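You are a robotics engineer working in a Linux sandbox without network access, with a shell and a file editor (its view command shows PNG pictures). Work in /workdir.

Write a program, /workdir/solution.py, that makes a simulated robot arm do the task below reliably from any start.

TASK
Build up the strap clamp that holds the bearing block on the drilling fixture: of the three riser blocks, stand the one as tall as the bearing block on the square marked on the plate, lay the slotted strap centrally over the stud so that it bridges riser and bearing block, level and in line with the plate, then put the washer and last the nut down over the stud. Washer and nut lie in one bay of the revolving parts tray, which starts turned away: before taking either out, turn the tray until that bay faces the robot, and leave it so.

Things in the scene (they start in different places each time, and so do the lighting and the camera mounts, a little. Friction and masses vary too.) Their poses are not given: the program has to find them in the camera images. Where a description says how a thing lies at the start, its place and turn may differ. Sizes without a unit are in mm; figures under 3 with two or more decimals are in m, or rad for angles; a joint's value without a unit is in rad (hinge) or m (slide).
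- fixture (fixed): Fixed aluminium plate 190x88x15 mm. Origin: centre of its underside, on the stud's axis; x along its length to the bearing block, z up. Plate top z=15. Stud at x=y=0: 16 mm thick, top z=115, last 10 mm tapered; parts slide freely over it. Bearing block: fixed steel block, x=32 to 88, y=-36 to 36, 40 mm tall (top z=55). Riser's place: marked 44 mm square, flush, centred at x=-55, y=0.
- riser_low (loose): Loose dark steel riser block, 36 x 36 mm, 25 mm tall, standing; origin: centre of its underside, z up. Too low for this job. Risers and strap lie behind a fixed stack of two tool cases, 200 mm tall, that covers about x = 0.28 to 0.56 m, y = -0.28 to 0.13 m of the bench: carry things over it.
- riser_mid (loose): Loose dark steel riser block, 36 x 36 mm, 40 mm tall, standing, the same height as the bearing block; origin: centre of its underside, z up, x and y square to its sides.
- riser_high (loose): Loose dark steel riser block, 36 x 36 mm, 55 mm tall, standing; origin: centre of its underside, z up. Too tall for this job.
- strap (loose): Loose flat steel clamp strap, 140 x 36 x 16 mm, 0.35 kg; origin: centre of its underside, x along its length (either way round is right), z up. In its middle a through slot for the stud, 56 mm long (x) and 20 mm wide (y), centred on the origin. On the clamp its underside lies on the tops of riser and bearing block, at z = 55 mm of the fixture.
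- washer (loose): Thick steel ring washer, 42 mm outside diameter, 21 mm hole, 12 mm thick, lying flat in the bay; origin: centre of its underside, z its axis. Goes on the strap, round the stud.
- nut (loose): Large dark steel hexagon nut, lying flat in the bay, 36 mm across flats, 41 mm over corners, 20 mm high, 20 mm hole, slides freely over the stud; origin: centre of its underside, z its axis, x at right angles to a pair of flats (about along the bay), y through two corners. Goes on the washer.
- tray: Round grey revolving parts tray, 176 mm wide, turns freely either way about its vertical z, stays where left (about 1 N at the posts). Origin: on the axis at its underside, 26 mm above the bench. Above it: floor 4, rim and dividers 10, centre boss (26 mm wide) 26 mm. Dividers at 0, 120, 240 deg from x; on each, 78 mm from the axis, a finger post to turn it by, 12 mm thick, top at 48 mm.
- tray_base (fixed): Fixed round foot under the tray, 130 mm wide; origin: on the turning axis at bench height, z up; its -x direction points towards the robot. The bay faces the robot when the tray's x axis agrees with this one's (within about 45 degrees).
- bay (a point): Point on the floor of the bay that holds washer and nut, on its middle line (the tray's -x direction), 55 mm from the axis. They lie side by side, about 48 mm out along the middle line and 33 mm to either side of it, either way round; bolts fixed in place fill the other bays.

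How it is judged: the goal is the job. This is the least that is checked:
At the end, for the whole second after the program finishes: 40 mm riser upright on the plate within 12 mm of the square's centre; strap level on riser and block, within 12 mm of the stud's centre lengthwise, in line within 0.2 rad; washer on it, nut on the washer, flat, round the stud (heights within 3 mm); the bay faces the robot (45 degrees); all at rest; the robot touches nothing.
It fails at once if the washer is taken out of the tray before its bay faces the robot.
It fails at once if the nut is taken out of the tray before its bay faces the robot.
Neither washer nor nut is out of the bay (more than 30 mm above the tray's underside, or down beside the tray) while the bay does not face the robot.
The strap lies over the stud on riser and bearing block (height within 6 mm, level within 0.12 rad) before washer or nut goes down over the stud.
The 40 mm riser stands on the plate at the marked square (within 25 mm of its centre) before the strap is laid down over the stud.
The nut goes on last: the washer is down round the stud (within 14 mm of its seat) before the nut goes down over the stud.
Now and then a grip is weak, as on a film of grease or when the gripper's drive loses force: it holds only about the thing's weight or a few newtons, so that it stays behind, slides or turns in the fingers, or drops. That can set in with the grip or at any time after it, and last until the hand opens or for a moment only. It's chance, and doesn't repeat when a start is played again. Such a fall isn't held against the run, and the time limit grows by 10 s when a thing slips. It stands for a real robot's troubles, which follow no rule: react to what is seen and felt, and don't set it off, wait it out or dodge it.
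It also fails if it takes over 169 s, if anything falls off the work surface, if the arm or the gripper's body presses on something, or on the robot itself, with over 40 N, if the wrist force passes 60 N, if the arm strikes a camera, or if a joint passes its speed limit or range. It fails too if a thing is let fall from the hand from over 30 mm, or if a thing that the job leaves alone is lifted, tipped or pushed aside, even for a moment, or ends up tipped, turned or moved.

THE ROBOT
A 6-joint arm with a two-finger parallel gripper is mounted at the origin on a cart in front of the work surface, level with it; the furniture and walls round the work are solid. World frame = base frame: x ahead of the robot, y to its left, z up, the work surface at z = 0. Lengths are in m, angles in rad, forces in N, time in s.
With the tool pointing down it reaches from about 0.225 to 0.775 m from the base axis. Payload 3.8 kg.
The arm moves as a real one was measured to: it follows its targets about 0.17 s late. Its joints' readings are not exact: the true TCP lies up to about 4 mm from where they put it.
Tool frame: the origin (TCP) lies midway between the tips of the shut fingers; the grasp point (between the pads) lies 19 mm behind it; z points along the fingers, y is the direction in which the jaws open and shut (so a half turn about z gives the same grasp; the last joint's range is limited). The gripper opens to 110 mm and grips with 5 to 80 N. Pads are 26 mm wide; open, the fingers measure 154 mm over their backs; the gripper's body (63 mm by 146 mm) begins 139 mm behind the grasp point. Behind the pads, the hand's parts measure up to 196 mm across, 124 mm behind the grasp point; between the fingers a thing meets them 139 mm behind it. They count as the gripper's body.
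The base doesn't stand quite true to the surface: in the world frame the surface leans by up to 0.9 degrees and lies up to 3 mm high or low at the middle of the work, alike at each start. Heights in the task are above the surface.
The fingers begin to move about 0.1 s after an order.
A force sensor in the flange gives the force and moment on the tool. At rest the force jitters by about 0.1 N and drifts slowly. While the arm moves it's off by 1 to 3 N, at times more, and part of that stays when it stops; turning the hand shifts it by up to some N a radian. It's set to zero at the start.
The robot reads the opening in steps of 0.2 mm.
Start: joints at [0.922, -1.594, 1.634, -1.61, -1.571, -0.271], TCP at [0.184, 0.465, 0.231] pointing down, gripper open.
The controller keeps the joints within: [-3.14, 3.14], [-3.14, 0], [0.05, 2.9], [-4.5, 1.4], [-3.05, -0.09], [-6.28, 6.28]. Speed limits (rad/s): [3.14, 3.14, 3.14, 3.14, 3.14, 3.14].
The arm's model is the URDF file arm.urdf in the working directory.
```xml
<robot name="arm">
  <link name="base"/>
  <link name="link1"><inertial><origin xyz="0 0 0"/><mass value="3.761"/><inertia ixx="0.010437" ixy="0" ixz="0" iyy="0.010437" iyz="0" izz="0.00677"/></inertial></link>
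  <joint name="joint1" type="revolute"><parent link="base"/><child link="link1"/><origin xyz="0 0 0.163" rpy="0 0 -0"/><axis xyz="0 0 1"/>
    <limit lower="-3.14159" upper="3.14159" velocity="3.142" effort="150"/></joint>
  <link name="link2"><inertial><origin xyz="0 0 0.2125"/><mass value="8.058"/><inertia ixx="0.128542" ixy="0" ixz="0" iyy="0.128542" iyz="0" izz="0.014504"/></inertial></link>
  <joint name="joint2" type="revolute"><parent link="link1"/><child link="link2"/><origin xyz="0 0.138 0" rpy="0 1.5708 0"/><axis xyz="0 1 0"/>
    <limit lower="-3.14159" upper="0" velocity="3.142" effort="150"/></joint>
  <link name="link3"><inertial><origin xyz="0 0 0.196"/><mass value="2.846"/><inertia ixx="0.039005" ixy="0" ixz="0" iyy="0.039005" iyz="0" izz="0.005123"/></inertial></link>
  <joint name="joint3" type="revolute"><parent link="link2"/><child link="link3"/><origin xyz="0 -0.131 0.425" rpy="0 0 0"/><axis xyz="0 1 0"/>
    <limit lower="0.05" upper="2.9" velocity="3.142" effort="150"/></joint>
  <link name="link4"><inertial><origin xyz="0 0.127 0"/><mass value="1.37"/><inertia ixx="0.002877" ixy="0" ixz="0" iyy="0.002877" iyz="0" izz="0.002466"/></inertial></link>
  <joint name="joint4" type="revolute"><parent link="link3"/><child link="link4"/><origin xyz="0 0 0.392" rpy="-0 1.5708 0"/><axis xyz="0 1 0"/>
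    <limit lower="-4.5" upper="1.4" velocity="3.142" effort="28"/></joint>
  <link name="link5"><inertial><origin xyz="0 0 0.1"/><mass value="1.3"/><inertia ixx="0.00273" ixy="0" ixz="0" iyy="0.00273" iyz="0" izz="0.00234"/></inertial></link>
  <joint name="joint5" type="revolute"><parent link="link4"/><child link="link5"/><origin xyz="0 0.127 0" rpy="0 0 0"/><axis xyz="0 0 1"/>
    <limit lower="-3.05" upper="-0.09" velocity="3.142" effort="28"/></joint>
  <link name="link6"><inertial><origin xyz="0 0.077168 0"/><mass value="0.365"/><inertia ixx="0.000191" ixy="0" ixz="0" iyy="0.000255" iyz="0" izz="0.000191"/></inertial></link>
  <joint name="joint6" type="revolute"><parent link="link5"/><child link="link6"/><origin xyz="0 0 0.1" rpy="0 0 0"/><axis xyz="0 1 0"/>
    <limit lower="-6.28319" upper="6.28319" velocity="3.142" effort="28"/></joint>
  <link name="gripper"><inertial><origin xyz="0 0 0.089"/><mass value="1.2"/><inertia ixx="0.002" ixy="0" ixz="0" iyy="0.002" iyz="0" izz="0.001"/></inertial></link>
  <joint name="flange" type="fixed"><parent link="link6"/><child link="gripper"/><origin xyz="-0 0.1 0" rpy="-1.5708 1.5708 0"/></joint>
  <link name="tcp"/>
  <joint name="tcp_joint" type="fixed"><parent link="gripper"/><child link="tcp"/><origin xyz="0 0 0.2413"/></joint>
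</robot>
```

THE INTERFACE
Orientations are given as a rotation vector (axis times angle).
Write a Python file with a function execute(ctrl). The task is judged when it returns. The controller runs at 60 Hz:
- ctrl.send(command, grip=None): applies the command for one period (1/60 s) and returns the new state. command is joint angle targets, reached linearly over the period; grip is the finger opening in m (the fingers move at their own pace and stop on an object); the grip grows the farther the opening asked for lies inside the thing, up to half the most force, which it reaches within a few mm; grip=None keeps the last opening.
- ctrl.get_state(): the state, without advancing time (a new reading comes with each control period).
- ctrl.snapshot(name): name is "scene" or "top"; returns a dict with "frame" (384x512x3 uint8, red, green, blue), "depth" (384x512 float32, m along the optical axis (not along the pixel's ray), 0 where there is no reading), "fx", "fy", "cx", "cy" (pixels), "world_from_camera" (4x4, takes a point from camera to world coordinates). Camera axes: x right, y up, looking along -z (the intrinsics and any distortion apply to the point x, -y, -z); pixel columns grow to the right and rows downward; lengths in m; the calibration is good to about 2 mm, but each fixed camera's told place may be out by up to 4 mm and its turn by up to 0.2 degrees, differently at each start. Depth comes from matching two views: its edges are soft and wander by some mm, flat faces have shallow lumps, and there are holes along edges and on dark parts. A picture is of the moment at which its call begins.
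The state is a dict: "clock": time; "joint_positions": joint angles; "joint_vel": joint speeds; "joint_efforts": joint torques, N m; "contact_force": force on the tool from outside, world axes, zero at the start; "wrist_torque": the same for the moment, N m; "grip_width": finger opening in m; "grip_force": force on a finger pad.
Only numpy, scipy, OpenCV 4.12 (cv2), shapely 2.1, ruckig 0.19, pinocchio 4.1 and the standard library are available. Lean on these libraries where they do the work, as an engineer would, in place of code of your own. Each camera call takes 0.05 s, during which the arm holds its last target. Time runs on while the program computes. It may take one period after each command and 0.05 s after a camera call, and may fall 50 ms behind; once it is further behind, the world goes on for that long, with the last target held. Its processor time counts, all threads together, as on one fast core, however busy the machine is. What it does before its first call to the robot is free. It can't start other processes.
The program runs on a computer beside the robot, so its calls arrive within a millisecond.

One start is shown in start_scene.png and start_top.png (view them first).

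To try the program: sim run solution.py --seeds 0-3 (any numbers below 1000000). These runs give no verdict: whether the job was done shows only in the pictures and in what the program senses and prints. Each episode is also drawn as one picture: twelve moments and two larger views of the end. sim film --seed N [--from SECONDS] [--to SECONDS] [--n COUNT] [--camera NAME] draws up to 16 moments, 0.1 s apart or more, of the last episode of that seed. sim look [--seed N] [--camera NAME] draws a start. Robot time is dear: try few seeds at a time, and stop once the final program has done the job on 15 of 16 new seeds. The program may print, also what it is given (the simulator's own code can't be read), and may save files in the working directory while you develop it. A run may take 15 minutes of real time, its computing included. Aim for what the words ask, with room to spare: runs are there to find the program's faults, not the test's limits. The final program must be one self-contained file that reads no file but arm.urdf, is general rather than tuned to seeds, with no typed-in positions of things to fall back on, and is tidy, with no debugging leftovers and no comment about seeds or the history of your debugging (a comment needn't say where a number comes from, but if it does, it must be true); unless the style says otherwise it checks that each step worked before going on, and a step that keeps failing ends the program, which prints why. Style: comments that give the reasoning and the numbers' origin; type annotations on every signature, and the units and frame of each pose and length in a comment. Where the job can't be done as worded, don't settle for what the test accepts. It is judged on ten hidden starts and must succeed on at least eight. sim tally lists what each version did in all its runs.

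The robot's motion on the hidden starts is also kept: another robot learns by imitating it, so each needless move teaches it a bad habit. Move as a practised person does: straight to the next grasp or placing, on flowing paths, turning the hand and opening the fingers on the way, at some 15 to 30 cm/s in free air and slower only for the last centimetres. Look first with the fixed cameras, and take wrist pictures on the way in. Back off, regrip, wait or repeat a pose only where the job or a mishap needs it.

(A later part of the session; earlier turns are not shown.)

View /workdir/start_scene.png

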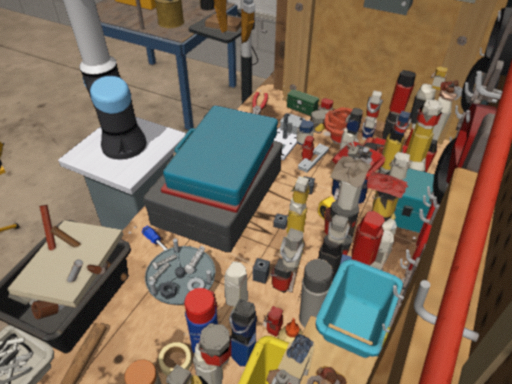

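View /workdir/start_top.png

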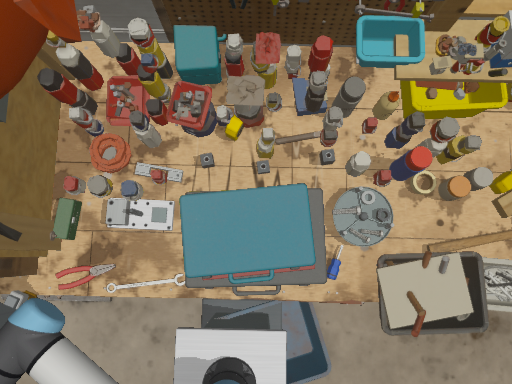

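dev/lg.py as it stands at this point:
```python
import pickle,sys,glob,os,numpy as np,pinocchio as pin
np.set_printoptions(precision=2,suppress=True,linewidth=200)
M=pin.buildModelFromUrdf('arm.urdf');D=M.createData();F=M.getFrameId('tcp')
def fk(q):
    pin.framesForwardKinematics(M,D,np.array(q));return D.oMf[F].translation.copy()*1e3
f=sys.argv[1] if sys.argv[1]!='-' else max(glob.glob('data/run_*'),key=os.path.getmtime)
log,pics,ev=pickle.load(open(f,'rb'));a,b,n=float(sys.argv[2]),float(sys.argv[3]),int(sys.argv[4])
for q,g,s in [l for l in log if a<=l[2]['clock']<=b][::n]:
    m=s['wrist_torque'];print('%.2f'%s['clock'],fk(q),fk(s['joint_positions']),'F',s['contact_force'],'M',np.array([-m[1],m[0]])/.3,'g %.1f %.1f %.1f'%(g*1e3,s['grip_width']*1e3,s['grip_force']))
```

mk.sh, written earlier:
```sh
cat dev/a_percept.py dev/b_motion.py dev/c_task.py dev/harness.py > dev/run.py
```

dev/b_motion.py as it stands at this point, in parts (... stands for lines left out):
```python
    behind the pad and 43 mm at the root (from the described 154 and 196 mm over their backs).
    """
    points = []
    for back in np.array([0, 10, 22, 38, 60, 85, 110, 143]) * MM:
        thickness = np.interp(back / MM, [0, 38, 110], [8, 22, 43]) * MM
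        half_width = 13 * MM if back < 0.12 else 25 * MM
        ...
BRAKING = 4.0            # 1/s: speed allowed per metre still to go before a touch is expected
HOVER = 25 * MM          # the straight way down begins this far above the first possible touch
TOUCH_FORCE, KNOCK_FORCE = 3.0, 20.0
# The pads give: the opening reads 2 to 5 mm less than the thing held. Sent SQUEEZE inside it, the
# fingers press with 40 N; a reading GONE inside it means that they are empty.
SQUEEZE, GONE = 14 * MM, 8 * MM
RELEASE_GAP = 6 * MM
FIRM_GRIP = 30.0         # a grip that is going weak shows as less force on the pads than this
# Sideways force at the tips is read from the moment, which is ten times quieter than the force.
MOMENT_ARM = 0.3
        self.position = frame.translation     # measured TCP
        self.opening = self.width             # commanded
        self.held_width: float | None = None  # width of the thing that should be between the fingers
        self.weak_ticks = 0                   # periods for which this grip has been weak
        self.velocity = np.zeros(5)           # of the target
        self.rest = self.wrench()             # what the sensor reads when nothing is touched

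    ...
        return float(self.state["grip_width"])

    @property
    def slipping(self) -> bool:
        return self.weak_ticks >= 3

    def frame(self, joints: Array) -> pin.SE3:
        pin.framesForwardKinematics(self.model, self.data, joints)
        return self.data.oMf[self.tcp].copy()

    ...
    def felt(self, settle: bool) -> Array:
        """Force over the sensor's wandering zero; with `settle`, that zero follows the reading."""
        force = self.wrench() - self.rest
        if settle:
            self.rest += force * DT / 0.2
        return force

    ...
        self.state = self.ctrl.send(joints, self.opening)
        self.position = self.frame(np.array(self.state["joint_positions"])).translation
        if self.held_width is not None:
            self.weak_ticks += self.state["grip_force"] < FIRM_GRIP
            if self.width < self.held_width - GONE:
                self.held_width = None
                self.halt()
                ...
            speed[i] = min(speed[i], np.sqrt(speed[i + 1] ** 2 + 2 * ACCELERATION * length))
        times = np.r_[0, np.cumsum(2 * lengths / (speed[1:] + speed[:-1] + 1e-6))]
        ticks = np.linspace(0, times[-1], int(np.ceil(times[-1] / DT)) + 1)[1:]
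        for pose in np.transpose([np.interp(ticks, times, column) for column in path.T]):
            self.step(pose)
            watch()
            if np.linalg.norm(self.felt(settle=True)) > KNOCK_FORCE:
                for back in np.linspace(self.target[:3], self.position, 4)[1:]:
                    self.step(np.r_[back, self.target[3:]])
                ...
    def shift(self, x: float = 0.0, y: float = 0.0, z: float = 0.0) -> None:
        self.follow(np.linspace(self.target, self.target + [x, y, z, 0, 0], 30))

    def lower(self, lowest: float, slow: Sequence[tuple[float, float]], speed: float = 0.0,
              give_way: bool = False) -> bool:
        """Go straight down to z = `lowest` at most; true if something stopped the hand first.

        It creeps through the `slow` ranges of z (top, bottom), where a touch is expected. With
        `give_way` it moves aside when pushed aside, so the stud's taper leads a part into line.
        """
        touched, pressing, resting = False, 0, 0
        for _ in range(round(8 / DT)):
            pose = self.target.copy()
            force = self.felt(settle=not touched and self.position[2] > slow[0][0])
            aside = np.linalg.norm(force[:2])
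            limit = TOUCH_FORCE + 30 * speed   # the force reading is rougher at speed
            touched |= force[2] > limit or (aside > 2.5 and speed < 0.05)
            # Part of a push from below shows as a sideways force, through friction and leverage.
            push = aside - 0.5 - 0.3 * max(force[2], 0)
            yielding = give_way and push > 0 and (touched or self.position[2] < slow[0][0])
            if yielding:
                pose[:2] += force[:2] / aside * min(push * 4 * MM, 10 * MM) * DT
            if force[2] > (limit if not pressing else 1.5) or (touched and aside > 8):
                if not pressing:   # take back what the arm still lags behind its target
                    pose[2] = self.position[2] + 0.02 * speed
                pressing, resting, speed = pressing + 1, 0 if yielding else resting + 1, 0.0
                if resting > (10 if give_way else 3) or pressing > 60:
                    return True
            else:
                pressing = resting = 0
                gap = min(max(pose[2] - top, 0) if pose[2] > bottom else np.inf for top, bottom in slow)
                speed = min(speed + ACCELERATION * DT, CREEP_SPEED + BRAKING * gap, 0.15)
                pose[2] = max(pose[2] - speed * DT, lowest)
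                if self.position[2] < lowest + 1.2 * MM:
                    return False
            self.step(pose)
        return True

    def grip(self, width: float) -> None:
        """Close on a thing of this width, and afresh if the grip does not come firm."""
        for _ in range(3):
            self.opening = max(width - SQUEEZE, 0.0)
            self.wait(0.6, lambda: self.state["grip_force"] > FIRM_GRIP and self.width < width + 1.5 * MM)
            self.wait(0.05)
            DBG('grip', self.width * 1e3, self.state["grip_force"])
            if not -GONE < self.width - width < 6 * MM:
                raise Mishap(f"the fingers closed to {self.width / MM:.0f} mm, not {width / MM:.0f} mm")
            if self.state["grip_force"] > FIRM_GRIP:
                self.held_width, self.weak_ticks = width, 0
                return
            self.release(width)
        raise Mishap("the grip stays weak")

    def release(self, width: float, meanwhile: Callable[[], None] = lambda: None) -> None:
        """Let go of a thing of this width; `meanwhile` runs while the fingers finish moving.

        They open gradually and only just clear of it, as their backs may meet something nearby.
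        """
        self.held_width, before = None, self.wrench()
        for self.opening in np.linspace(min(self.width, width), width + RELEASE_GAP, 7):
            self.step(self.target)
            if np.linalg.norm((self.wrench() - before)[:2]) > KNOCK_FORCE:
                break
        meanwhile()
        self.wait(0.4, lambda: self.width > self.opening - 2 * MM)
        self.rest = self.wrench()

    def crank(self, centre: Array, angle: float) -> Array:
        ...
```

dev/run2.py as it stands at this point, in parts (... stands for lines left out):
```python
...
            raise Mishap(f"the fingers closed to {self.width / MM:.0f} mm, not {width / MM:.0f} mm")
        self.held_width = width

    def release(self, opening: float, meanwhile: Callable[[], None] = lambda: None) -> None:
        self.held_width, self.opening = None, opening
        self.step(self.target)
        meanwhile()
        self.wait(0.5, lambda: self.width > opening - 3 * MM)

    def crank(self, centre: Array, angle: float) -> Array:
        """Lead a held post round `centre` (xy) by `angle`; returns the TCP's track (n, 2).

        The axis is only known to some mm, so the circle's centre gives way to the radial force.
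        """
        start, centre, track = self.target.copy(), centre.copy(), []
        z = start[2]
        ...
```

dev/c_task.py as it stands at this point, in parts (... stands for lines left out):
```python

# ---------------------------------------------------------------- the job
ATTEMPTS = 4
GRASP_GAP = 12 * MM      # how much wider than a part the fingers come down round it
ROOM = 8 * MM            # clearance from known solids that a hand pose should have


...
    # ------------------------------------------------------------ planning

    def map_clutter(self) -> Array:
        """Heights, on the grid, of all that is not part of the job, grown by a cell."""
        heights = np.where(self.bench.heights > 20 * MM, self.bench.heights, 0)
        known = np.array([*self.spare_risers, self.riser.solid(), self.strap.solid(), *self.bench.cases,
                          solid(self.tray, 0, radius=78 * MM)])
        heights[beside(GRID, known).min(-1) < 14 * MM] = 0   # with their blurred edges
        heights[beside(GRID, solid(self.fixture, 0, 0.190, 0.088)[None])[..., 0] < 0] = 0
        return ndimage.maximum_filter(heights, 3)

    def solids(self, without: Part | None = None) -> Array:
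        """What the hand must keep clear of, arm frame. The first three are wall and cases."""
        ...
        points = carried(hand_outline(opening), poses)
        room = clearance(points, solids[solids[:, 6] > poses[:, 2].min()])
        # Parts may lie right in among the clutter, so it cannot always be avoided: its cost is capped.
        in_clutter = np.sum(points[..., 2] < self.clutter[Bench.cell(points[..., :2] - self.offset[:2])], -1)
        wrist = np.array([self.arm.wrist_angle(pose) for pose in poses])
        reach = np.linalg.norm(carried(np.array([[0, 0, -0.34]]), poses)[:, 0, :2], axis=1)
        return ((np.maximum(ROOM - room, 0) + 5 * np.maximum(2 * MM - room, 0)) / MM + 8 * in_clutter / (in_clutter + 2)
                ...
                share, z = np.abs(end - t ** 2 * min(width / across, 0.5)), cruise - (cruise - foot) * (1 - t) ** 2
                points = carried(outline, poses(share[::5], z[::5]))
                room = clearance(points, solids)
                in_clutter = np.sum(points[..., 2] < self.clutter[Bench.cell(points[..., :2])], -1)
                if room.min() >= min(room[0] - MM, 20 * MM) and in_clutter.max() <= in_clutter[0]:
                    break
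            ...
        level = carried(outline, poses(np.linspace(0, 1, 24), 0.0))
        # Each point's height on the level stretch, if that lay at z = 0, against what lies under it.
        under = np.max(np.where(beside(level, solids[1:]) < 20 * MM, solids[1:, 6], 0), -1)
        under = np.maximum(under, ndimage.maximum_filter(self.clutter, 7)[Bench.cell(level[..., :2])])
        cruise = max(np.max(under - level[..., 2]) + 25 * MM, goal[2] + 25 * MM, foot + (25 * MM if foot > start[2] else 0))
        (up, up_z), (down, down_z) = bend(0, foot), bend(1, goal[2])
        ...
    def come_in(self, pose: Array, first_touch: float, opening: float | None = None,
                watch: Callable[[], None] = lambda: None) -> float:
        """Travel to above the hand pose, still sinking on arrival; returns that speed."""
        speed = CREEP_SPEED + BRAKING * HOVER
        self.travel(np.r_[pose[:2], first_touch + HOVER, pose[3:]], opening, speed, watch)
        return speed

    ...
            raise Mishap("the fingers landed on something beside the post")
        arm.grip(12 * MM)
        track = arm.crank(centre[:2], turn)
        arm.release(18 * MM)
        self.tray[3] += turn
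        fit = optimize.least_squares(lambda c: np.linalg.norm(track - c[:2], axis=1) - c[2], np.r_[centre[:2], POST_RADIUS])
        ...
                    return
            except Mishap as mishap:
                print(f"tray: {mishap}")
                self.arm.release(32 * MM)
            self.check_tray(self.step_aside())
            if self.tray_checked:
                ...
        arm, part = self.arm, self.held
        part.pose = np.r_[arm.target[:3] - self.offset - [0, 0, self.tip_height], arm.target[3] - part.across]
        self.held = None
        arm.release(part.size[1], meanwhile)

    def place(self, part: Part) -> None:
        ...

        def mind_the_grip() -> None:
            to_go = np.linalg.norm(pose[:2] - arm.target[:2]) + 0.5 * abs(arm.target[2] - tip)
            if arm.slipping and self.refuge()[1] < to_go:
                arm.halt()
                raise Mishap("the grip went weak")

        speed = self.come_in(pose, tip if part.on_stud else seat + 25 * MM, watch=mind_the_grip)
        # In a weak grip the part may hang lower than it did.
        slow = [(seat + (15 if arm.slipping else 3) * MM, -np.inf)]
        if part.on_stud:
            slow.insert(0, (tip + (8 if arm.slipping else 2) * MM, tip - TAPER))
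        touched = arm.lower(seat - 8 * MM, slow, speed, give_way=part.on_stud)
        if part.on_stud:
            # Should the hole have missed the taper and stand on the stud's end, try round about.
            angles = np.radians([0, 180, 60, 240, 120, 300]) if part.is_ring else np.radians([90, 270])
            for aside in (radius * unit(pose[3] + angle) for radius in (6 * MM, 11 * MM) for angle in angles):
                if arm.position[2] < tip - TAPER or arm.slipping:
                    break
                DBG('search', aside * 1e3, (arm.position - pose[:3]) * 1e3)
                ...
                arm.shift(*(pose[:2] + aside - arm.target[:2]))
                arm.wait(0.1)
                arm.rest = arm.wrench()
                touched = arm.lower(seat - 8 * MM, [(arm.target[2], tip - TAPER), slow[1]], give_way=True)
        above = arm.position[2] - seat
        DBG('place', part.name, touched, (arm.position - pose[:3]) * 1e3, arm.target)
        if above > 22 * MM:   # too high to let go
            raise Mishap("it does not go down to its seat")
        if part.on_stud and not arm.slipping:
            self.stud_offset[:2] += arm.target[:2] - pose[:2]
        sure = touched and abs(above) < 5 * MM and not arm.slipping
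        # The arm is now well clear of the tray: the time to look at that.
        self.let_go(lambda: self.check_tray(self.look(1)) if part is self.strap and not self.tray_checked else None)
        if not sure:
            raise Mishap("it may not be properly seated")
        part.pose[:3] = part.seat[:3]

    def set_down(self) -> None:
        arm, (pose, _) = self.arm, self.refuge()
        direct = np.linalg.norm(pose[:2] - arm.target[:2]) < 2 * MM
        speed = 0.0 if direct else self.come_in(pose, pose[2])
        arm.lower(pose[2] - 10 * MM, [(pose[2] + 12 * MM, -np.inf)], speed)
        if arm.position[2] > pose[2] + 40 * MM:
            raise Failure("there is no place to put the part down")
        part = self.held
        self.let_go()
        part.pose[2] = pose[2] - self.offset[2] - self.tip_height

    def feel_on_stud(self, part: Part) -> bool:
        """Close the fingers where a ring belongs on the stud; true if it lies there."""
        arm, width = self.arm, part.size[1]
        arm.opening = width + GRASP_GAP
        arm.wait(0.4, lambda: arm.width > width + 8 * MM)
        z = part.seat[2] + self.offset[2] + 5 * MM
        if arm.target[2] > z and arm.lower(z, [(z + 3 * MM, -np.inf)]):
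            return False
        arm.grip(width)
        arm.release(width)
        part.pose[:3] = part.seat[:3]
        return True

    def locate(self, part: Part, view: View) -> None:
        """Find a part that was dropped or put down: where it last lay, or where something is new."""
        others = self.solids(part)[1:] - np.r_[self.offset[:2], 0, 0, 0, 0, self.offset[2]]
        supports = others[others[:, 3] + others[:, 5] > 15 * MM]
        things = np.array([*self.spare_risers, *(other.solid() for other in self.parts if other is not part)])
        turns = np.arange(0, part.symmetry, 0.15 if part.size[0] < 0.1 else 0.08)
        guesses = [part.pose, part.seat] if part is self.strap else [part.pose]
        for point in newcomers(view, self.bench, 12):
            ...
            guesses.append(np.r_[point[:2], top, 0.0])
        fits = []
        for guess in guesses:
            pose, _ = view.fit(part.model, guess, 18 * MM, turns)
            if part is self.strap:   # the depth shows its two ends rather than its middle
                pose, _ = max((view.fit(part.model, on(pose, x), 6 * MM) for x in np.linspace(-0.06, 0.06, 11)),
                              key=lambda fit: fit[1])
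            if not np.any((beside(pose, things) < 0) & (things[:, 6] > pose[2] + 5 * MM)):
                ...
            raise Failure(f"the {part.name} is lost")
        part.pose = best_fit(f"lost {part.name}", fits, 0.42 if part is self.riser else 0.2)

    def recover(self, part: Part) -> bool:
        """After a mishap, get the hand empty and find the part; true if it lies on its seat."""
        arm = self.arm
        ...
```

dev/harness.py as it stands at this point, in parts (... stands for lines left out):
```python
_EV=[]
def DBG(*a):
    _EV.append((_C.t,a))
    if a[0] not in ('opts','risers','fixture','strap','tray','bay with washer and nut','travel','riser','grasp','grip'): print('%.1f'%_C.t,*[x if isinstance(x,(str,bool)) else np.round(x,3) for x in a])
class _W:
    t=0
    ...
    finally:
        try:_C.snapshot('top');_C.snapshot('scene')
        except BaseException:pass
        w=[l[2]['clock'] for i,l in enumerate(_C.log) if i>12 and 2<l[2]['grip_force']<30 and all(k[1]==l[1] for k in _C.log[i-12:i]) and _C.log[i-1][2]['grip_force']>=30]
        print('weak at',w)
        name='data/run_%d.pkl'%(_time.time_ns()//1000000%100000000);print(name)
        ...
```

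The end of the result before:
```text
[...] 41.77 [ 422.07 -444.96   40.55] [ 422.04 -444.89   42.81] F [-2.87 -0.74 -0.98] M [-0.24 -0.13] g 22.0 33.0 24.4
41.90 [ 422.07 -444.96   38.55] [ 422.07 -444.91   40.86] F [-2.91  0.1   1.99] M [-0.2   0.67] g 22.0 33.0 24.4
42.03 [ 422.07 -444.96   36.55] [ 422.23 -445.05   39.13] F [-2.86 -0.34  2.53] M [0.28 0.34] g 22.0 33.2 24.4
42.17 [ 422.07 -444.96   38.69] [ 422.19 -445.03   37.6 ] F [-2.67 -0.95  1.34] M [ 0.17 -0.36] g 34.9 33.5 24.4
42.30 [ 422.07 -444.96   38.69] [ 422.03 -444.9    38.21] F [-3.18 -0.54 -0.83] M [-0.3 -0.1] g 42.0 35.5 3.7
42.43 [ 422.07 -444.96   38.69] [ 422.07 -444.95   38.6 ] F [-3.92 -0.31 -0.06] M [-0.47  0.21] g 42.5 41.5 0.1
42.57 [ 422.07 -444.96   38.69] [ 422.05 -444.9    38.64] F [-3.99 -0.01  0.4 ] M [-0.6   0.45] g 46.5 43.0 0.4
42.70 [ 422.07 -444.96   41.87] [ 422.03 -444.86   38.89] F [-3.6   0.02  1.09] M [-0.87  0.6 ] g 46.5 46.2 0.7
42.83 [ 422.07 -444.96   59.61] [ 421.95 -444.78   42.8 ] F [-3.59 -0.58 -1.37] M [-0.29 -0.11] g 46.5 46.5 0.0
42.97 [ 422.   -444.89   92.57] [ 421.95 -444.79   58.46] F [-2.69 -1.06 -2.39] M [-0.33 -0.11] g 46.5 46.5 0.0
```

```bash
cd /workdir; cat > dev/gl.py <<'E'
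import pickle,sys,numpy as np
for f in sys.argv[1:]:
    log,pics,ev=pickle.load(open(f,'rb'));print(f);last=None;out=[]
    for i,(q,g,s) in enumerate(log):
        if i>22 and all(l[1]==g for l in log[i-20:i]) and s['grip_force']>3:
            k=(s['grip_width']*1e3,s['grip_force'])
            if last is None or abs(k[0]-last[0])>.4 or abs(k[1]-last[1])>1.5:out.append('%.2f:%.1f/%.0f'%(s['clock'],*k));last=k
        elif s['grip_force']<=3:last=None
    print('  ',' '.join(out))
E
python dev/gl.py $(ls -t data/run_* | head -8);python dev/lg.py data/run_19353208.pkl 17.2 18.4 3
python - <<'E'
import pickle,cv2,numpy as np
log,pics,ev=pickle.load(open('data/run_19353208.pkl','rb'))
P=[p for p in pics if p[1]=='top'];print([p[0] for p in P])
cv2.imwrite('pics/a.png',np.vstack([cv2.resize(P[i][2]['frame'][150:260,85:410,::-1],None,fx=5,fy=5,interpolation=cv2.INTER_CUBIC) for i in (6,8,14)]))
E
```

View /workdir/pics/a.png

```text
data/run_19397128.pkl
   6.12:8.2/40 13.15:34.0/40 19.33:33.5/40 27.65:54.0/3 28.08:37.2/40 33.73:36.0/28 33.75:35.5/22 33.77:36.8/12 33.78:38.0/9 33.82:38.5/7 34.10:39.0/7 34.15:36.0/39 34.17:35.0/40 39.67:32.0/39
data/run_19379838.pkl
   5.87:8.0/40 12.52:34.0/40 18.93:33.5/40 27.00:54.0/3 27.42:37.0/40 37.48:32.2/37 43.57:32.8/35 47.78:33.2/35
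data/run_19367044.pkl
   5.78:8.0/40 13.58:34.0/40 20.35:33.5/40 29.32:54.0/3 29.73:37.2/40 40.53:32.8/29 40.55:32.8/27 40.58:33.0/25 42.12:33.5/24 48.18:32.0/40
data/run_19364744.pkl
   5.58:8.0/40 13.19:34.0/40 20.26:33.5/40 29.31:54.0/3 29.74:37.0/40 40.34:33.5/40
data/run_19353208.pkl
   5.42:8.0/40 11.84:34.0/40 17.71:32.0/40 18.69:32.0/38 18.71:32.0/36 18.74:31.5/35 18.76:30.5/40 19.36:30.0/40 21.48:30.5/40
data/run_19323770.pkl
   5.78:8.0/40 11.70:34.0/40 18.68:33.5/40 27.48:54.0/3 27.92:37.0/40 37.97:34.2/40
data/run_19323234.pkl
   5.54:8.0/40 12.53:34.0/40 19.23:33.5/40 27.82:54.0/4 28.26:37.2/40 38.54:33.8/40
data/run_19303444.pkl
   5.77:8.2/40 12.55:34.0/40 19.32:33.5/40 23.15:33.5/42 23.18:33.5/44 23.33:33.5/42 23.42:33.5/41
17.21 [669.36 165.46   4.8 ] [669.31 165.45   7.84] F [-2.41 -5.17  0.34] M [-0.18 -0.59] g 48.0 48.0 0.0
17.26 [669.36 165.46   4.05] [669.33 165.46   6.79] F [-2.15 -4.95  0.27] M [-0.15 -0.55] g 48.0 48.0 0.0
17.31 [669.36 165.46   4.05] [669.34 165.46   5.87] F [-2.11 -4.9   0.4 ] M [-0.15 -0.55] g 48.0 48.0 0.0
17.36 [669.36 165.46   4.05] [669.32 165.46   5.13] F [-2.11 -5.    0.47] M [-0.19 -0.58] g 48.0 48.0 0.0
17.41 [669.36 165.46   4.05] [669.31 165.45   4.64] F [-1.52 -4.8   0.08] M [-0.12 -0.57] g 22.0 48.0 0.0
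17.46 [669.36 165.46   4.05] [669.32 165.46   4.37] F [-1.59 -5.14  0.59] M [-0.14 -0.59] g 22.0 48.0 0.0
17.51 [669.36 165.46   4.05] [669.37 165.45   4.23] F [ 6.15 -6.38 -1.4 ] M [ 8.27 -2.09] g 22.0 39.0 3.5
17.56 [669.36 165.46   4.05] [669.35 165.47   4.2 ] F [-3.23 -5.29  1.88] M [-1.61 -0.68] g 22.0 32.0 40.0
17.61 [669.36 165.47   5.25] [669.37 165.47   4.21] F [-3.18 -5.47  2.07] M [-1.37 -0.62] g 22.0 32.0 40.0
17.66 [669.34 165.48   8.86] [669.32 165.47   4.28] F [-1.94 -5.2  -0.87] M [ 0.19 -0.47] g 22.0 32.0 40.0
17.71 [669.33 165.49  12.47] [669.03 165.45   4.79] F [-2.   -5.16 -5.71] M [-0.32 -0.67] g 22.0 32.0 40.0
17.76 [669.31 165.51  16.51] [668.82 165.43   6.38] F [-1.93 -4.95 -4.8 ] M [-0.24 -0.63] g 22.0 32.0 40.0
17.81 [669.21 165.61  25.2 ] [668.82 165.45   9.  ] F [-1.84 -5.37 -5.51] M [-0.03 -0.58] g 22.0 32.0 40.0
17.86 [669.01 165.81  35.85] [668.71 165.49  12.86] F [-1.13 -5.37 -6.16] M [-0.15 -0.58] g 22.0 32.0 40.0
17.91 [668.67 166.15  48.55] [668.58 165.57  18.65] F [-2.28 -5.77 -5.89] M [-0.13 -0.58] g 22.0 32.0 40.0
17.96 [668.12 166.69  62.41] [668.49 165.67  26.64] F [-1.94 -5.9  -6.24] M [-0.13 -0.61] g 22.0 32.0 40.0
18.01 [667.39 167.41  76.29] [668.39 165.9   36.72] F [-1.81 -5.61 -5.65] M [-0.12 -0.66] g 22.0 32.0 40.0
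18.06 [666.47 168.33  90.14] [668.23 166.28  48.4 ] F [-1.46 -4.93 -4.26] M [-0.07 -0.69] g 22.0 32.0 40.0
18.11 [665.29 169.5  103.96] [667.89 166.83  61.08] F [-2.08 -6.49 -5.23] M [-0.07 -0.67] g 22.0 32.0 40.0
18.16 [663.86 170.91 117.73] [667.33 167.58  74.3 ] F [-1.61 -7.41 -4.87] M [-0.04 -0.79] g 22.0 32.0 40.0
18.21 [662.12 172.65 131.42] [666.5  168.51  87.8 ] F [-1.62 -5.74 -4.78] M [ 0.   -0.66] g 22.0 32.0 40.0
18.26 [660.01 174.74 145.01] [665.4  169.69 101.43] F [-1.6  -6.22 -5.  ] M [ 0.01 -0.78] g 22.0 32.0 40.0
18.31 [657.49 177.24 158.47] [664.   171.13 115.08] F [-1.79 -5.86 -4.21] M [-0.   -0.75] g 22.0 32.0 40.0
18.36 [654.46 180.25 171.71] [662.28 172.88 128.7 ] F [-2.58 -5.86 -4.7 ] M [-0.02 -0.76] g 22.0 32.0 40.0
[0, 0, 0, 0, 0, 0, 21.7083, 24.3083, 24.3083, 24.3083, 24.3083, 24.3083, 24.3083, 34.2083, 34.2083, 34.2083, 34.2083, 34.2083, 34.2083, 39.8667, 39.8667, 39.8667, 39.8667, 39.8667, 39.8667, 45.5583, 45.5583, 45.5583, 45.5583, 45.5583, 45.5583, 51.2417, 51.2417, 51.2417, 51.2417, 51.2417, 51.2417, 51.2417]
```

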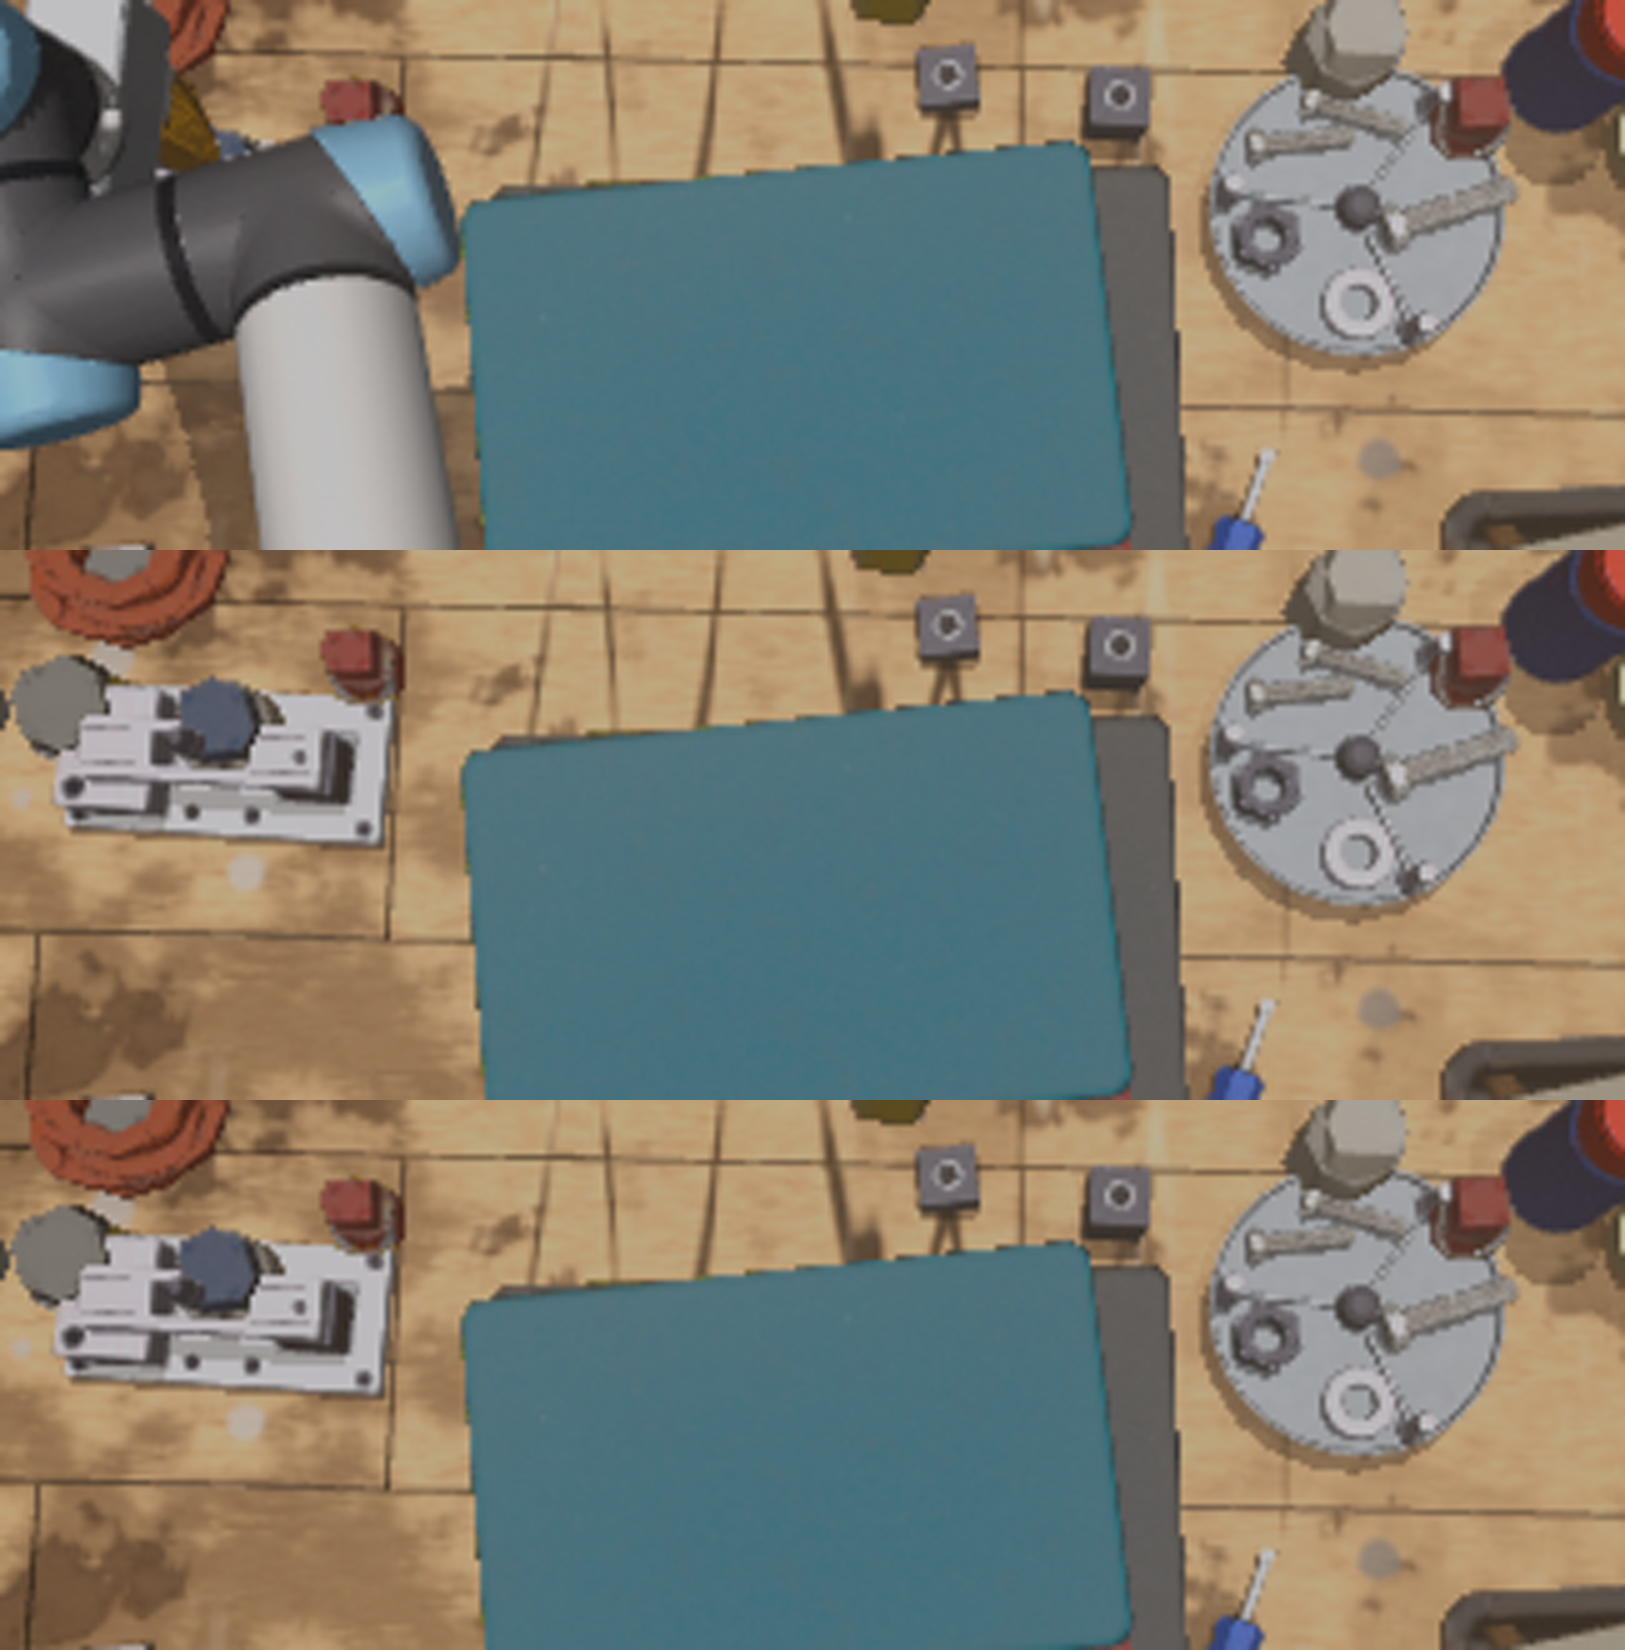

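```bash
cd /workdir; cat > dev/ed.py <<'E'
def edit(f,*pairs):
    s=open(f).read()
    for a,b in zip(pairs[::2],pairs[1::2]):
        assert s.count(a)==1,(s.count(a),a)
        s=s.replace(a,b)
    open(f,'w').write(s)
def between(f,a,b,new):
    s=open(f).read();i=s.index(a);j=s.index(b,i);open(f,'w').write(s[:i]+new+s[j:])
E
python - <<'E'
import sys;sys.path.insert(0,'dev')
from ed import *
B='dev/b_motion.py';C='dev/c_task.py'
edit(B,"reads 2 to 5 mm less","reads 2 to 9 mm less","SQUEEZE, GONE = 14 * MM, 8 * MM","SQUEEZE, GONE = 18 * MM, 12 * MM",
"FIRM_GRIP = 30.0 ","FIRM_GRIP = 37.5 ",
'''        self.weak_ticks = 0                   # periods for which this grip has been weak
''','''        self.weak_ticks = 0                   # periods for which the grip has now been weak
        self.slipped = False                  # it has been weak at some time since the fingers closed
''',
'''    @property
    def slipping(self) -> bool:
        return self.weak_ticks >= 3

''','',
'''            self.weak_ticks += self.state["grip_force"] < FIRM_GRIP
''','''            self.weak_ticks = self.weak_ticks + 1 if self.state["grip_force"] < FIRM_GRIP else 0
            self.slipped |= self.weak_ticks > 1
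''',
'''        if settle:
            self.rest''','''        if settle and np.linalg.norm(force) < KNOCK_FORCE / 2:
            self.rest''',
'''        for pose in np.transpose(''','''        limit = KNOCK_FORCE + np.linalg.norm(self.felt(settle=False))
        for pose in np.transpose(''',
"self.felt(settle=True)) > KNOCK_FORCE:","self.felt(settle=True)) > limit:",
'''self.width > self.opening - 2 * MM)
        self.rest = self.wrench()
''','''self.width > self.opening - 2 * MM)
''',
"np.array([0, 10, 22, 38, 60, 85, 110, 143])","np.array([0, 10, 22, 36, 50, 67, 87, 110, 143])",
)
between(B,"    def lower(","    def release(",'''    def lower(self, lowest: float, slow: Sequence[tuple[float, float]], speed: float = 0.0,
              give_way_above: float = np.inf) -> bool:
        """Go straight down to z = `lowest` at most; true if something stopped the hand first.

        It creeps through the `slow` ranges of z (top, bottom), where a touch is expected. Above
        `give_way_above` it moves aside when pushed aside, so the stud's taper leads a part into line.
        """
        touched = False
        pressing = stuck = 0   # periods in this contact, and since it last made the hand give way
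        gave_way = False
        for _ in range(round(8 / DT)):
            pose = self.target.copy()
            force = self.felt(settle=not touched and self.position[2] > slow[0][0])
            aside = np.linalg.norm(force[:2])
            limit = TOUCH_FORCE + 30 * speed   # the force reading is rougher at speed
            touched |= force[2] > limit or (aside > 2.5 and speed < 0.05)
            # Part of a push from below shows as a sideways force, through friction and leverage.
            push = aside - 0.5 - 0.3 * max(force[2], 0)
            may_give_way = self.position[2] > give_way_above
            yielding = may_give_way and push > 0 and (touched or self.position[2] < slow[0][0])
            if yielding:
                pose[:2] += force[:2] / aside * min(push * 4 * MM, 10 * MM) * DT
            if force[2] > (1.5 if pressing else limit) or (touched and aside > 8) or (pressing and not gave_way):
                if not pressing:   # take back what the arm still lags behind its target
                    pose[2], gave_way = self.position[2] + 0.02 * speed, False
                pressing, stuck, speed = pressing + 1, 0 if yielding else stuck + 1, 0.0
                gave_way |= yielding or (pressing == 2 and force[2] < 1.5)   # or it was only noise
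                if stuck > (10 if may_give_way else 3) or pressing > 60:
                    return True
            else:
                pressing = stuck = 0
                gap = min(max(pose[2] - top, 0) if pose[2] > bottom else np.inf for top, bottom in slow)
                speed = min(speed + ACCELERATION * DT, CREEP_SPEED + BRAKING * gap, 0.15)
                pose[2] = max(pose[2] - speed * DT, min(lowest, pose[2]))
                if self.position[2] < lowest + 1.2 * MM:
                    return False
            self.step(pose)
        return True

    def grip(self, width: float) -> None:
        """Close on a thing of this width, and afresh if the grip does not come firm."""
        for _ in range(3):
            self.opening = max(width - SQUEEZE, 0.0)
            self.wait(0.6, lambda: self.state["grip_force"] > FIRM_GRIP and self.width < width + 1.5 * MM)
            self.wait(0.05)
            DBG('grip', self.width * 1e3, self.state["grip_force"])
            if not max(width - GONE, 2 * MM) < self.width < width + 6 * MM:
                raise Mishap(f"the fingers closed to {self.width / MM:.0f} mm, not {width / MM:.0f} mm")
            if self.state["grip_force"] > FIRM_GRIP:
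                self.held_width, self.weak_ticks, self.slipped = width, 0, False
                return
            print("The grip is weak: gripping afresh")
            self.release(width + GRASP_GAP)
        raise Mishap("the grip stays weak")

''')
between(B,"    def release(","        meanwhile()",'''    def release(self, opening: float, meanwhile: Callable[[], None] = lambda: None) -> None:
        """Open the fingers, gradually since their backs may meet something nearby.

        `meanwhile` runs while they finish moving.
        """
        self.held_width, before = None, self.wrench()
        for self.opening in np.append(np.arange(self.width, opening, 1.2 * MM), opening):
            self.step(self.target)
            if np.linalg.norm((self.wrench() - before)[:2]) > KNOCK_FORCE / 2:
                break
''')
edit(B,"RELEASE_GAP = 6 * MM\n","GRASP_GAP, RELEASE_GAP = 12 * MM, 6 * MM   # opening beyond a part's width, coming in and letting go\n")
edit(C,"GRASP_GAP = 12 * MM      # how much wider than a part the fingers come down round it\n","",
"arm.release(18 * MM)","arm.release(22 * MM)","self.arm.release(32 * MM)","self.arm.release(38 * MM)",
"arm.release(part.size[1], meanwhile)","arm.release(part.size[1] + RELEASE_GAP, meanwhile)",
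'''        in_clutter = np.sum(points[..., 2] < self.clutter[Bench.cell(points[..., :2] - self.offset[:2])], -1)
''','''        in_clutter = sum(weight * self.in_clutter(points, layer) for layer, weight in enumerate((1, 0.3)))
''',
"in_clutter = np.sum(points[..., 2] < self.clutter[Bench.cell(points[..., :2])], -1)","in_clutter = self.in_clutter(points, 0)",
"ndimage.maximum_filter(self.clutter, 7)[Bench.cell(level[..., :2])]","self.clutter[1][Bench.cell(level[..., :2])]",
'''of all that is not part of the job, grown by a cell."""''','''of all that is not part of the job: grown by 4 mm, and by 16 mm."""''',
'''        return ndimage.maximum_filter(heights, 3)
''','''        return np.array([ndimage.maximum_filter(heights, size) for size in (3, 9)])

    def in_clutter(self, points: Array, layer: int) -> Array:
        """How many of each set of points (..., n, 3; arm frame) lie under that layer of the clutter map."""
        return np.sum(points[..., 2] < self.clutter[layer][Bench.cell(points[..., :2] - self.offset[:2])], -1)
''',
'''        speed = CREEP_SPEED + BRAKING * HOVER
''','''        arm, speed = self.arm, CREEP_SPEED + BRAKING * HOVER
        if np.linalg.norm(pose[:2] - arm.target[:2]) < 2 * MM and np.allclose(pose[3:], arm.target[3:], atol=0.01):
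            if opening is not None:   # already over the spot, after a mishap
                arm.release(opening)
                arm.shift(z=max(pose[2] + 2 * MM - arm.target[2], 0))
                arm.wait(0.15)
                arm.rest = arm.wrench()
            return 0.0
''',
"if arm.slipping and self.refuge()","if arm.weak_ticks > 5 and self.refuge()",
"(15 if arm.slipping else 3)","(15 if arm.slipped else 3)","(8 if arm.slipping else 2)","(8 if arm.slipped else 2)",
"        touched = arm.lower(seat - 8 * MM, slow, speed, give_way=part.on_stud)\n","        give_way_above = seat + 4 * MM if part.on_stud else np.inf\n        touched = arm.lower(seat - 8 * MM, slow, speed, give_way_above)\n",
"tip - TAPER or arm.slipping:","tip - TAPER or arm.weak_ticks:",
"slow[1]], give_way=True)","slow[1]], 0.0, give_way_above)",
'''        if above > 22 * MM:   # too high to let go
''','''        strayed = np.linalg.norm(arm.position[:2] - pose[:2])
        if above > 22 * MM or strayed > 14 * MM:   # too high to let go, or beside the stud
''',
"if part.on_stud and not arm.slipping:","if part.on_stud and not arm.slipped:",
'''        sure = touched and abs(above) < 5 * MM and not arm.slipping
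''','''        # The stud keeps a ring in its place even if it has slid in the fingers.
        sure = above < 5 * MM if part.is_ring else touched and abs(above) < 4 * MM and not arm.slipped
''')
between(C,"    def set_down(","    def locate(",'''    def set_down(self) -> None:
        arm, part, (pose, _) = self.arm, self.held, self.refuge()
        arm.lower(pose[2] - 3 * MM, [(pose[2] + 6 * MM, -np.inf)], self.come_in(pose, pose[2]))
        if arm.position[2] > pose[2] + 30 * MM:
            raise Failure(f"there is no place to put the {part.name} down")
        self.let_go()
        part.pose[2] = pose[2] - self.offset[2] - self.tip_height

    def feel_on_stud(self, part: Part) -> bool:
        """Close the fingers where a ring belongs on the stud; true if it lies there."""
        arm, width = self.arm, part.size[1]
        arm.release(width + GRASP_GAP)
        z = part.seat[2] + self.offset[2] + 5 * MM
        if arm.lower(z, [(z + 3 * MM, -np.inf)]):
            return False
        arm.grip(width)
        arm.release(width + RELEASE_GAP)
        part.pose[:3] = part.seat[:3]
        return True

''')
between(C,"    def recover(","    def run(",'''    def recover(self, part: Part, gripped: bool) -> bool:
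        """After a mishap, get the hand empty and find the part; true if it lies on its seat."""
        arm = self.arm

        def over(xy: Array, within: float) -> bool:
            return bool(np.linalg.norm(arm.target[:2] - xy) < within)

        # Where the slip came right at lift-off, the part lies as it did and needs no new look.
        lifting = gripped and over(self.grasp[:2], 2 * MM) and arm.position[2] < self.grasp[2] + 25 * MM
        try:
            if arm.held_width is not None:
                self.set_down()
            self.held = None
            if gripped and part.is_ring and over(part.seat[:2] + self.offset[:2], 12 * MM) and self.feel_on_stud(part):
                return True
        except Mishap as mishap:
            print(f"{part.name}: {mishap}")
            if arm.held_width is not None:
                raise Failure(f"the {part.name} can be neither seated nor put down") from mishap
        self.held = None
        if lifting:
            return False
        arm.release(max(arm.width, part.size[1] + RELEASE_GAP))
        self.locate(part, self.step_aside())
        error = part.pose - part.seat
        aligned = part.is_ring or abs(wrap(error[3], part.symmetry)) < 0.1
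        return bool(np.linalg.norm(error[:2]) < 6 * MM and abs(error[2]) < 8 * MM and aligned)

    def mount(self, part: Part) -> None:
        for attempt in range(ATTEMPTS):
            gripped = False
            try:
                self.pick(part, attempt)
                gripped = True
                self.place(part)
                return
            except Mishap as mishap:
                print(f"{part.name}: {mishap}")
                if self.recover(part, gripped):
                    return
        raise Failure(f"the {part.name} could not be put in place in {ATTEMPTS} attempts")

''')
edit(C,'''            pose, _ = view.fit(part.model, guess, 18 * MM, turns)''','''            pose, _ = view.fit(part.model[::3], guess, 18 * MM, turns)''',
"max((view.fit(part.model, on(pose, x), 6 * MM) for x in np.linspace(-0.06, 0.06, 11)),","max((view.fit(part.model[::3], on(pose, x), 6 * MM) for x in np.linspace(-0.06, 0.06, 9)),",
"0.15 if part.size[0] < 0.1 else 0.08","0.2 if part.size[0] < 0.1 else 0.1")
edit('dev/harness.py',"2<l[2]['grip_force']<30","2<l[2]['grip_force']<37.5","['grip_force']>=30]","['grip_force']>=37.5]","'riser','grasp','grip')","'riser','grip')")
E
sh dev/mk.sh; sim run dev/run.py --seeds 5-6 | grep -v -e drawn -e printed;sim run dev/run.py --seeds 11-16 | grep -v -e drawn -e printed -e grasp
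```

```text
seed 5: ran (46.8 s, 0.38 s of it while the program computed)
  peaks (forces smoothed over 0.04 s; joint_speed as a share of its limit): {'wrist_N': 35.41, 'joint_speed': 0.46}
    9.0 crank 2.344 [ 1.641 -3.449] 80.761 0.03
    9.0 grasp riser [12.141 12.765 13.871 13.887 14.496 14.511 15.347 15.759] [4.929 4.929 4.929 4.14  4.929 4.14  6.718 3.623]
    16.5 place riser True [0.089 0.064 0.318] [ 0.545  0.268  0.026 -1.635 -0.14 ]
    16.7 grasp strap [ 8.746 10.049 10.267 10.869 11.493 11.784 12.173 12.391] [3.584 4.681 3.067 3.584 4.404 2.43  4.681 3.067]
    23.5 place strap True [-0.003  0.024 -0.157] [ 0.548  0.323  0.057 -1.635  0.   ]
    23.6 tray error 0.04
    23.8 grasp washer [9.12] [0.349]
    28.2 rim -0.658
    33.9 place washer True [0.667 2.096 0.19 ] [ 0.548  0.325  0.075 -1.409  0.   ]
    34.2 grasp nut [5.996] [0.]
    44.4 place nut True [-0.15   2.975  0.065] [ 0.548  0.328  0.089 -0.945  0.   ]
    weak at []
    data/run_19630490.pkl
seed 6: ran (44.44 s, 0.23 s of it while the program computed)
  peaks (forces smoothed over 0.04 s; joint_speed as a share of its limit): {'wrist_N': 10.3, 'joint_speed': 0.45}
    8.5 crank -2.236 [-1.04  -0.939] 76.604 0.026
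    8.5 grasp riser [2.515 3.911 3.911 4.515 4.899 5.129 5.252 5.482] [5.584 5.584 5.584 4.882 5.587 5.587 5.587 5.587]
    14.8 place riser True [0.236 0.05  1.487] [ 0.525  0.252  0.027 -4.747  0.   ]
    15.0 grasp strap [ 8.196  9.62   9.62  11.003 11.112 11.338 12.558 12.56 ] [1.997 1.997 1.997 4.836 1.997 1.997 2.634 5.473]
    21.7 place strap True [ 1.6   -0.084  1.173] [ 0.529  0.307  0.058 -4.747  0.   ]
    21.9 tray error 0.016
    22.0 grasp washer [2.765] [0.]
    26.5 rim -1.115
    32.3 place washer True [0.255 0.073 0.928] [ 0.529  0.307  0.076 -4.182  0.   ]
    32.6 grasp nut [10.842] [0.]
    42.0 place nut True [0.308 0.077 1.414] [ 0.529  0.307  0.09  -3.942  0.   ]
    weak at []
    data/run_19629623.pkl
2 run
seed 11: ran (46.08 s, 0.65 s of it while the program computed)
  peaks (forces smoothed over 0.04 s; joint_speed as a share of its limit): {'wrist_N': 10.84, 'joint_speed': 0.45}
    9.0 crank -2.259 [ 5.494 -1.274] 82.344 0.07
    15.5 place riser True [0.39  0.068 0.276] [ 0.421  0.211  0.026 -4.854  0.   ]
    22.9 place strap True [ 0.586 -0.052 -0.146] [ 0.43   0.265  0.057 -4.854  0.   ]
    23.1 tray error -0.095
    27.6 rim -2.381
    33.3 place washer True [0.655 0.73  0.365] [ 0.43   0.266  0.074 -4.004  0.   ]
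    43.6 place nut True [0.179 0.078 0.355] [ 0.43   0.266  0.088 -4.429  0.   ]
    weak at []
    data/run_19682415.pkl
seed 12: ran (47.09 s, 0.53 s of it while the program computed)
  peaks (forces smoothed over 0.04 s; joint_speed as a share of its limit): {'wrist_N': 10.83, 'joint_speed': 0.43}
    9.3 crank -2.829 [ 0.907 -4.65 ] 82.52 0.093
    16.3 place riser True [0.249 0.12  0.735] [ 0.445  0.27   0.026 -4.812  0.   ]
    23.3 place strap True [0.226 0.09  0.571] [ 0.45   0.324  0.058 -4.812  0.   ]
    23.5 tray error -0.124
    28.0 rim 0.081
    33.9 place washer True [ 0.29   0.105 -0.328] [ 0.45   0.324  0.075 -3.954  0.   ]
    44.7 place nut True [-0.078  2.423 -0.508] [ 0.45   0.327  0.089 -3.955  0.   ]
    weak at []
    data/run_19683395.pkl
seed 13: ran (44.07 s, 0.4 s of it while the program computed)
  peaks (forces smoothed over 0.04 s; joint_speed as a share of its limit): {'wrist_N': 24.5, 'joint_speed': 0.39}
    8.8 crank -2.265 [-1.441 -2.256] 80.363 0.056
    15.9 place riser True [0.213 0.061 0.728] [ 0.478  0.256  0.036 -4.78   0.   ]
    23.0 place strap True [0.117 0.046 0.466] [ 0.482  0.311  0.057 -4.78   0.   ]
    23.1 tray error -0.049
    27.7 rim -0.182
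    washer: it slipped out of the fingers
    washer: the grip went weak
    washer: the fingers closed to 27 mm, not 42 mm
    35.4 located [0.218 0.216 0.18  0.172 0.162 0.15  0.125 0.118 0.114 0.107 0.088 0.084]
    35.4 lost washer [ 0.497  0.252  0.069 -0.038] 0.218
    39.2 rim 0.015
    washer: the fingers closed to 24 mm, not 42 mm
    42.4 located [0.223 0.216 0.176 0.169 0.153 0.151 0.134 0.128 0.112 0.103 0.087 0.061]
    42.4 lost washer [ 0.484  0.259  0.069 -0.124] 0.223
    Stopped: the washer could not be put in place in 4 attempts
    weak at [28.1333, 30.3167, 32.8667]
    data/run_19706201.pkl
seed 14: ran (48.2 s, 0.48 s of it while the program computed)
  peaks (forces smoothed over 0.04 s; joint_speed as a share of its limit): {'wrist_N': 10.14, 'joint_speed': 0.4}
    9.2 crank -2.049 [ 0.015 -6.395] 73.565 0.078
    17.0 place riser True [0.142 0.116 0.091] [ 0.422  0.255  0.025 -4.6    0.   ]
    24.1 place strap True [ 4.064  0.415 -0.25 ] [ 0.42   0.31   0.057 -4.6    0.   ]
    24.3 tray error 0.046
    29.1 rim -0.144
    35.3 place washer True [ 0.207  0.082 -0.233] [ 0.42   0.31   0.075 -4.084  0.   ]
    45.8 place nut True [0.307 0.378 0.243] [ 0.42   0.31   0.089 -4.491  0.   ]
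    weak at []
    data/run_19683330.pkl
seed 15: stopped at 12.95 s: the force at the wrist passed 60 N (12.95 s, 0.53 s of it while the program computed)
  peaks (forces smoothed over 0.04 s; joint_speed as a share of its limit): {'wrist_N': 61.41, 'joint_speed': 0.39}
    9.5 crank 2.431 [ 1.102 -4.199] 73.741 0.081
    Stopped: the way leads out of the arm's reach
    weak at []
    data/run_19702552.pkl
seed 16: ran (54.78 s, 0.28 s of it while the program computed)
  peaks (forces smoothed over 0.04 s; joint_speed as a share of its limit): {'wrist_N': 9.62, 'joint_speed': 0.49}
    10.1 crank -3.454 [1.783 1.07 ] 78.836 0.079
    17.4 place riser True [0.06  0.032 0.503] [ 0.469  0.208  0.026 -4.757  0.   ]
    24.0 place strap True [ 0.985 -0.093  0.135] [ 0.473  0.263  0.057 -4.757  0.14 ]
    24.1 tray error -0.033
    28.8 rim -1.956
    washer: the grip went weak
    washer: it slipped out of the fingers
    washer: the grip went weak
    36.2 located [0.863 0.863 0.337 0.278 0.239 0.22  0.211 0.165 0.159 0.148 0.143 0.134 0.118]
    36.2 lost washer [ 0.458 -0.046  0.2   -4.849] 0.863
    38.6 rim -0.493
    42.7 place washer True [0.218 0.055 2.136] [ 0.473  0.263  0.07  -4.069  0.   ]
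    52.3 place nut True [0.186 0.043 1.43 ] [ 0.473  0.263  0.089 -4.063  0.   ]
    weak at [29.2, 33.1]
    data/run_19754891.pkl
6 run
```

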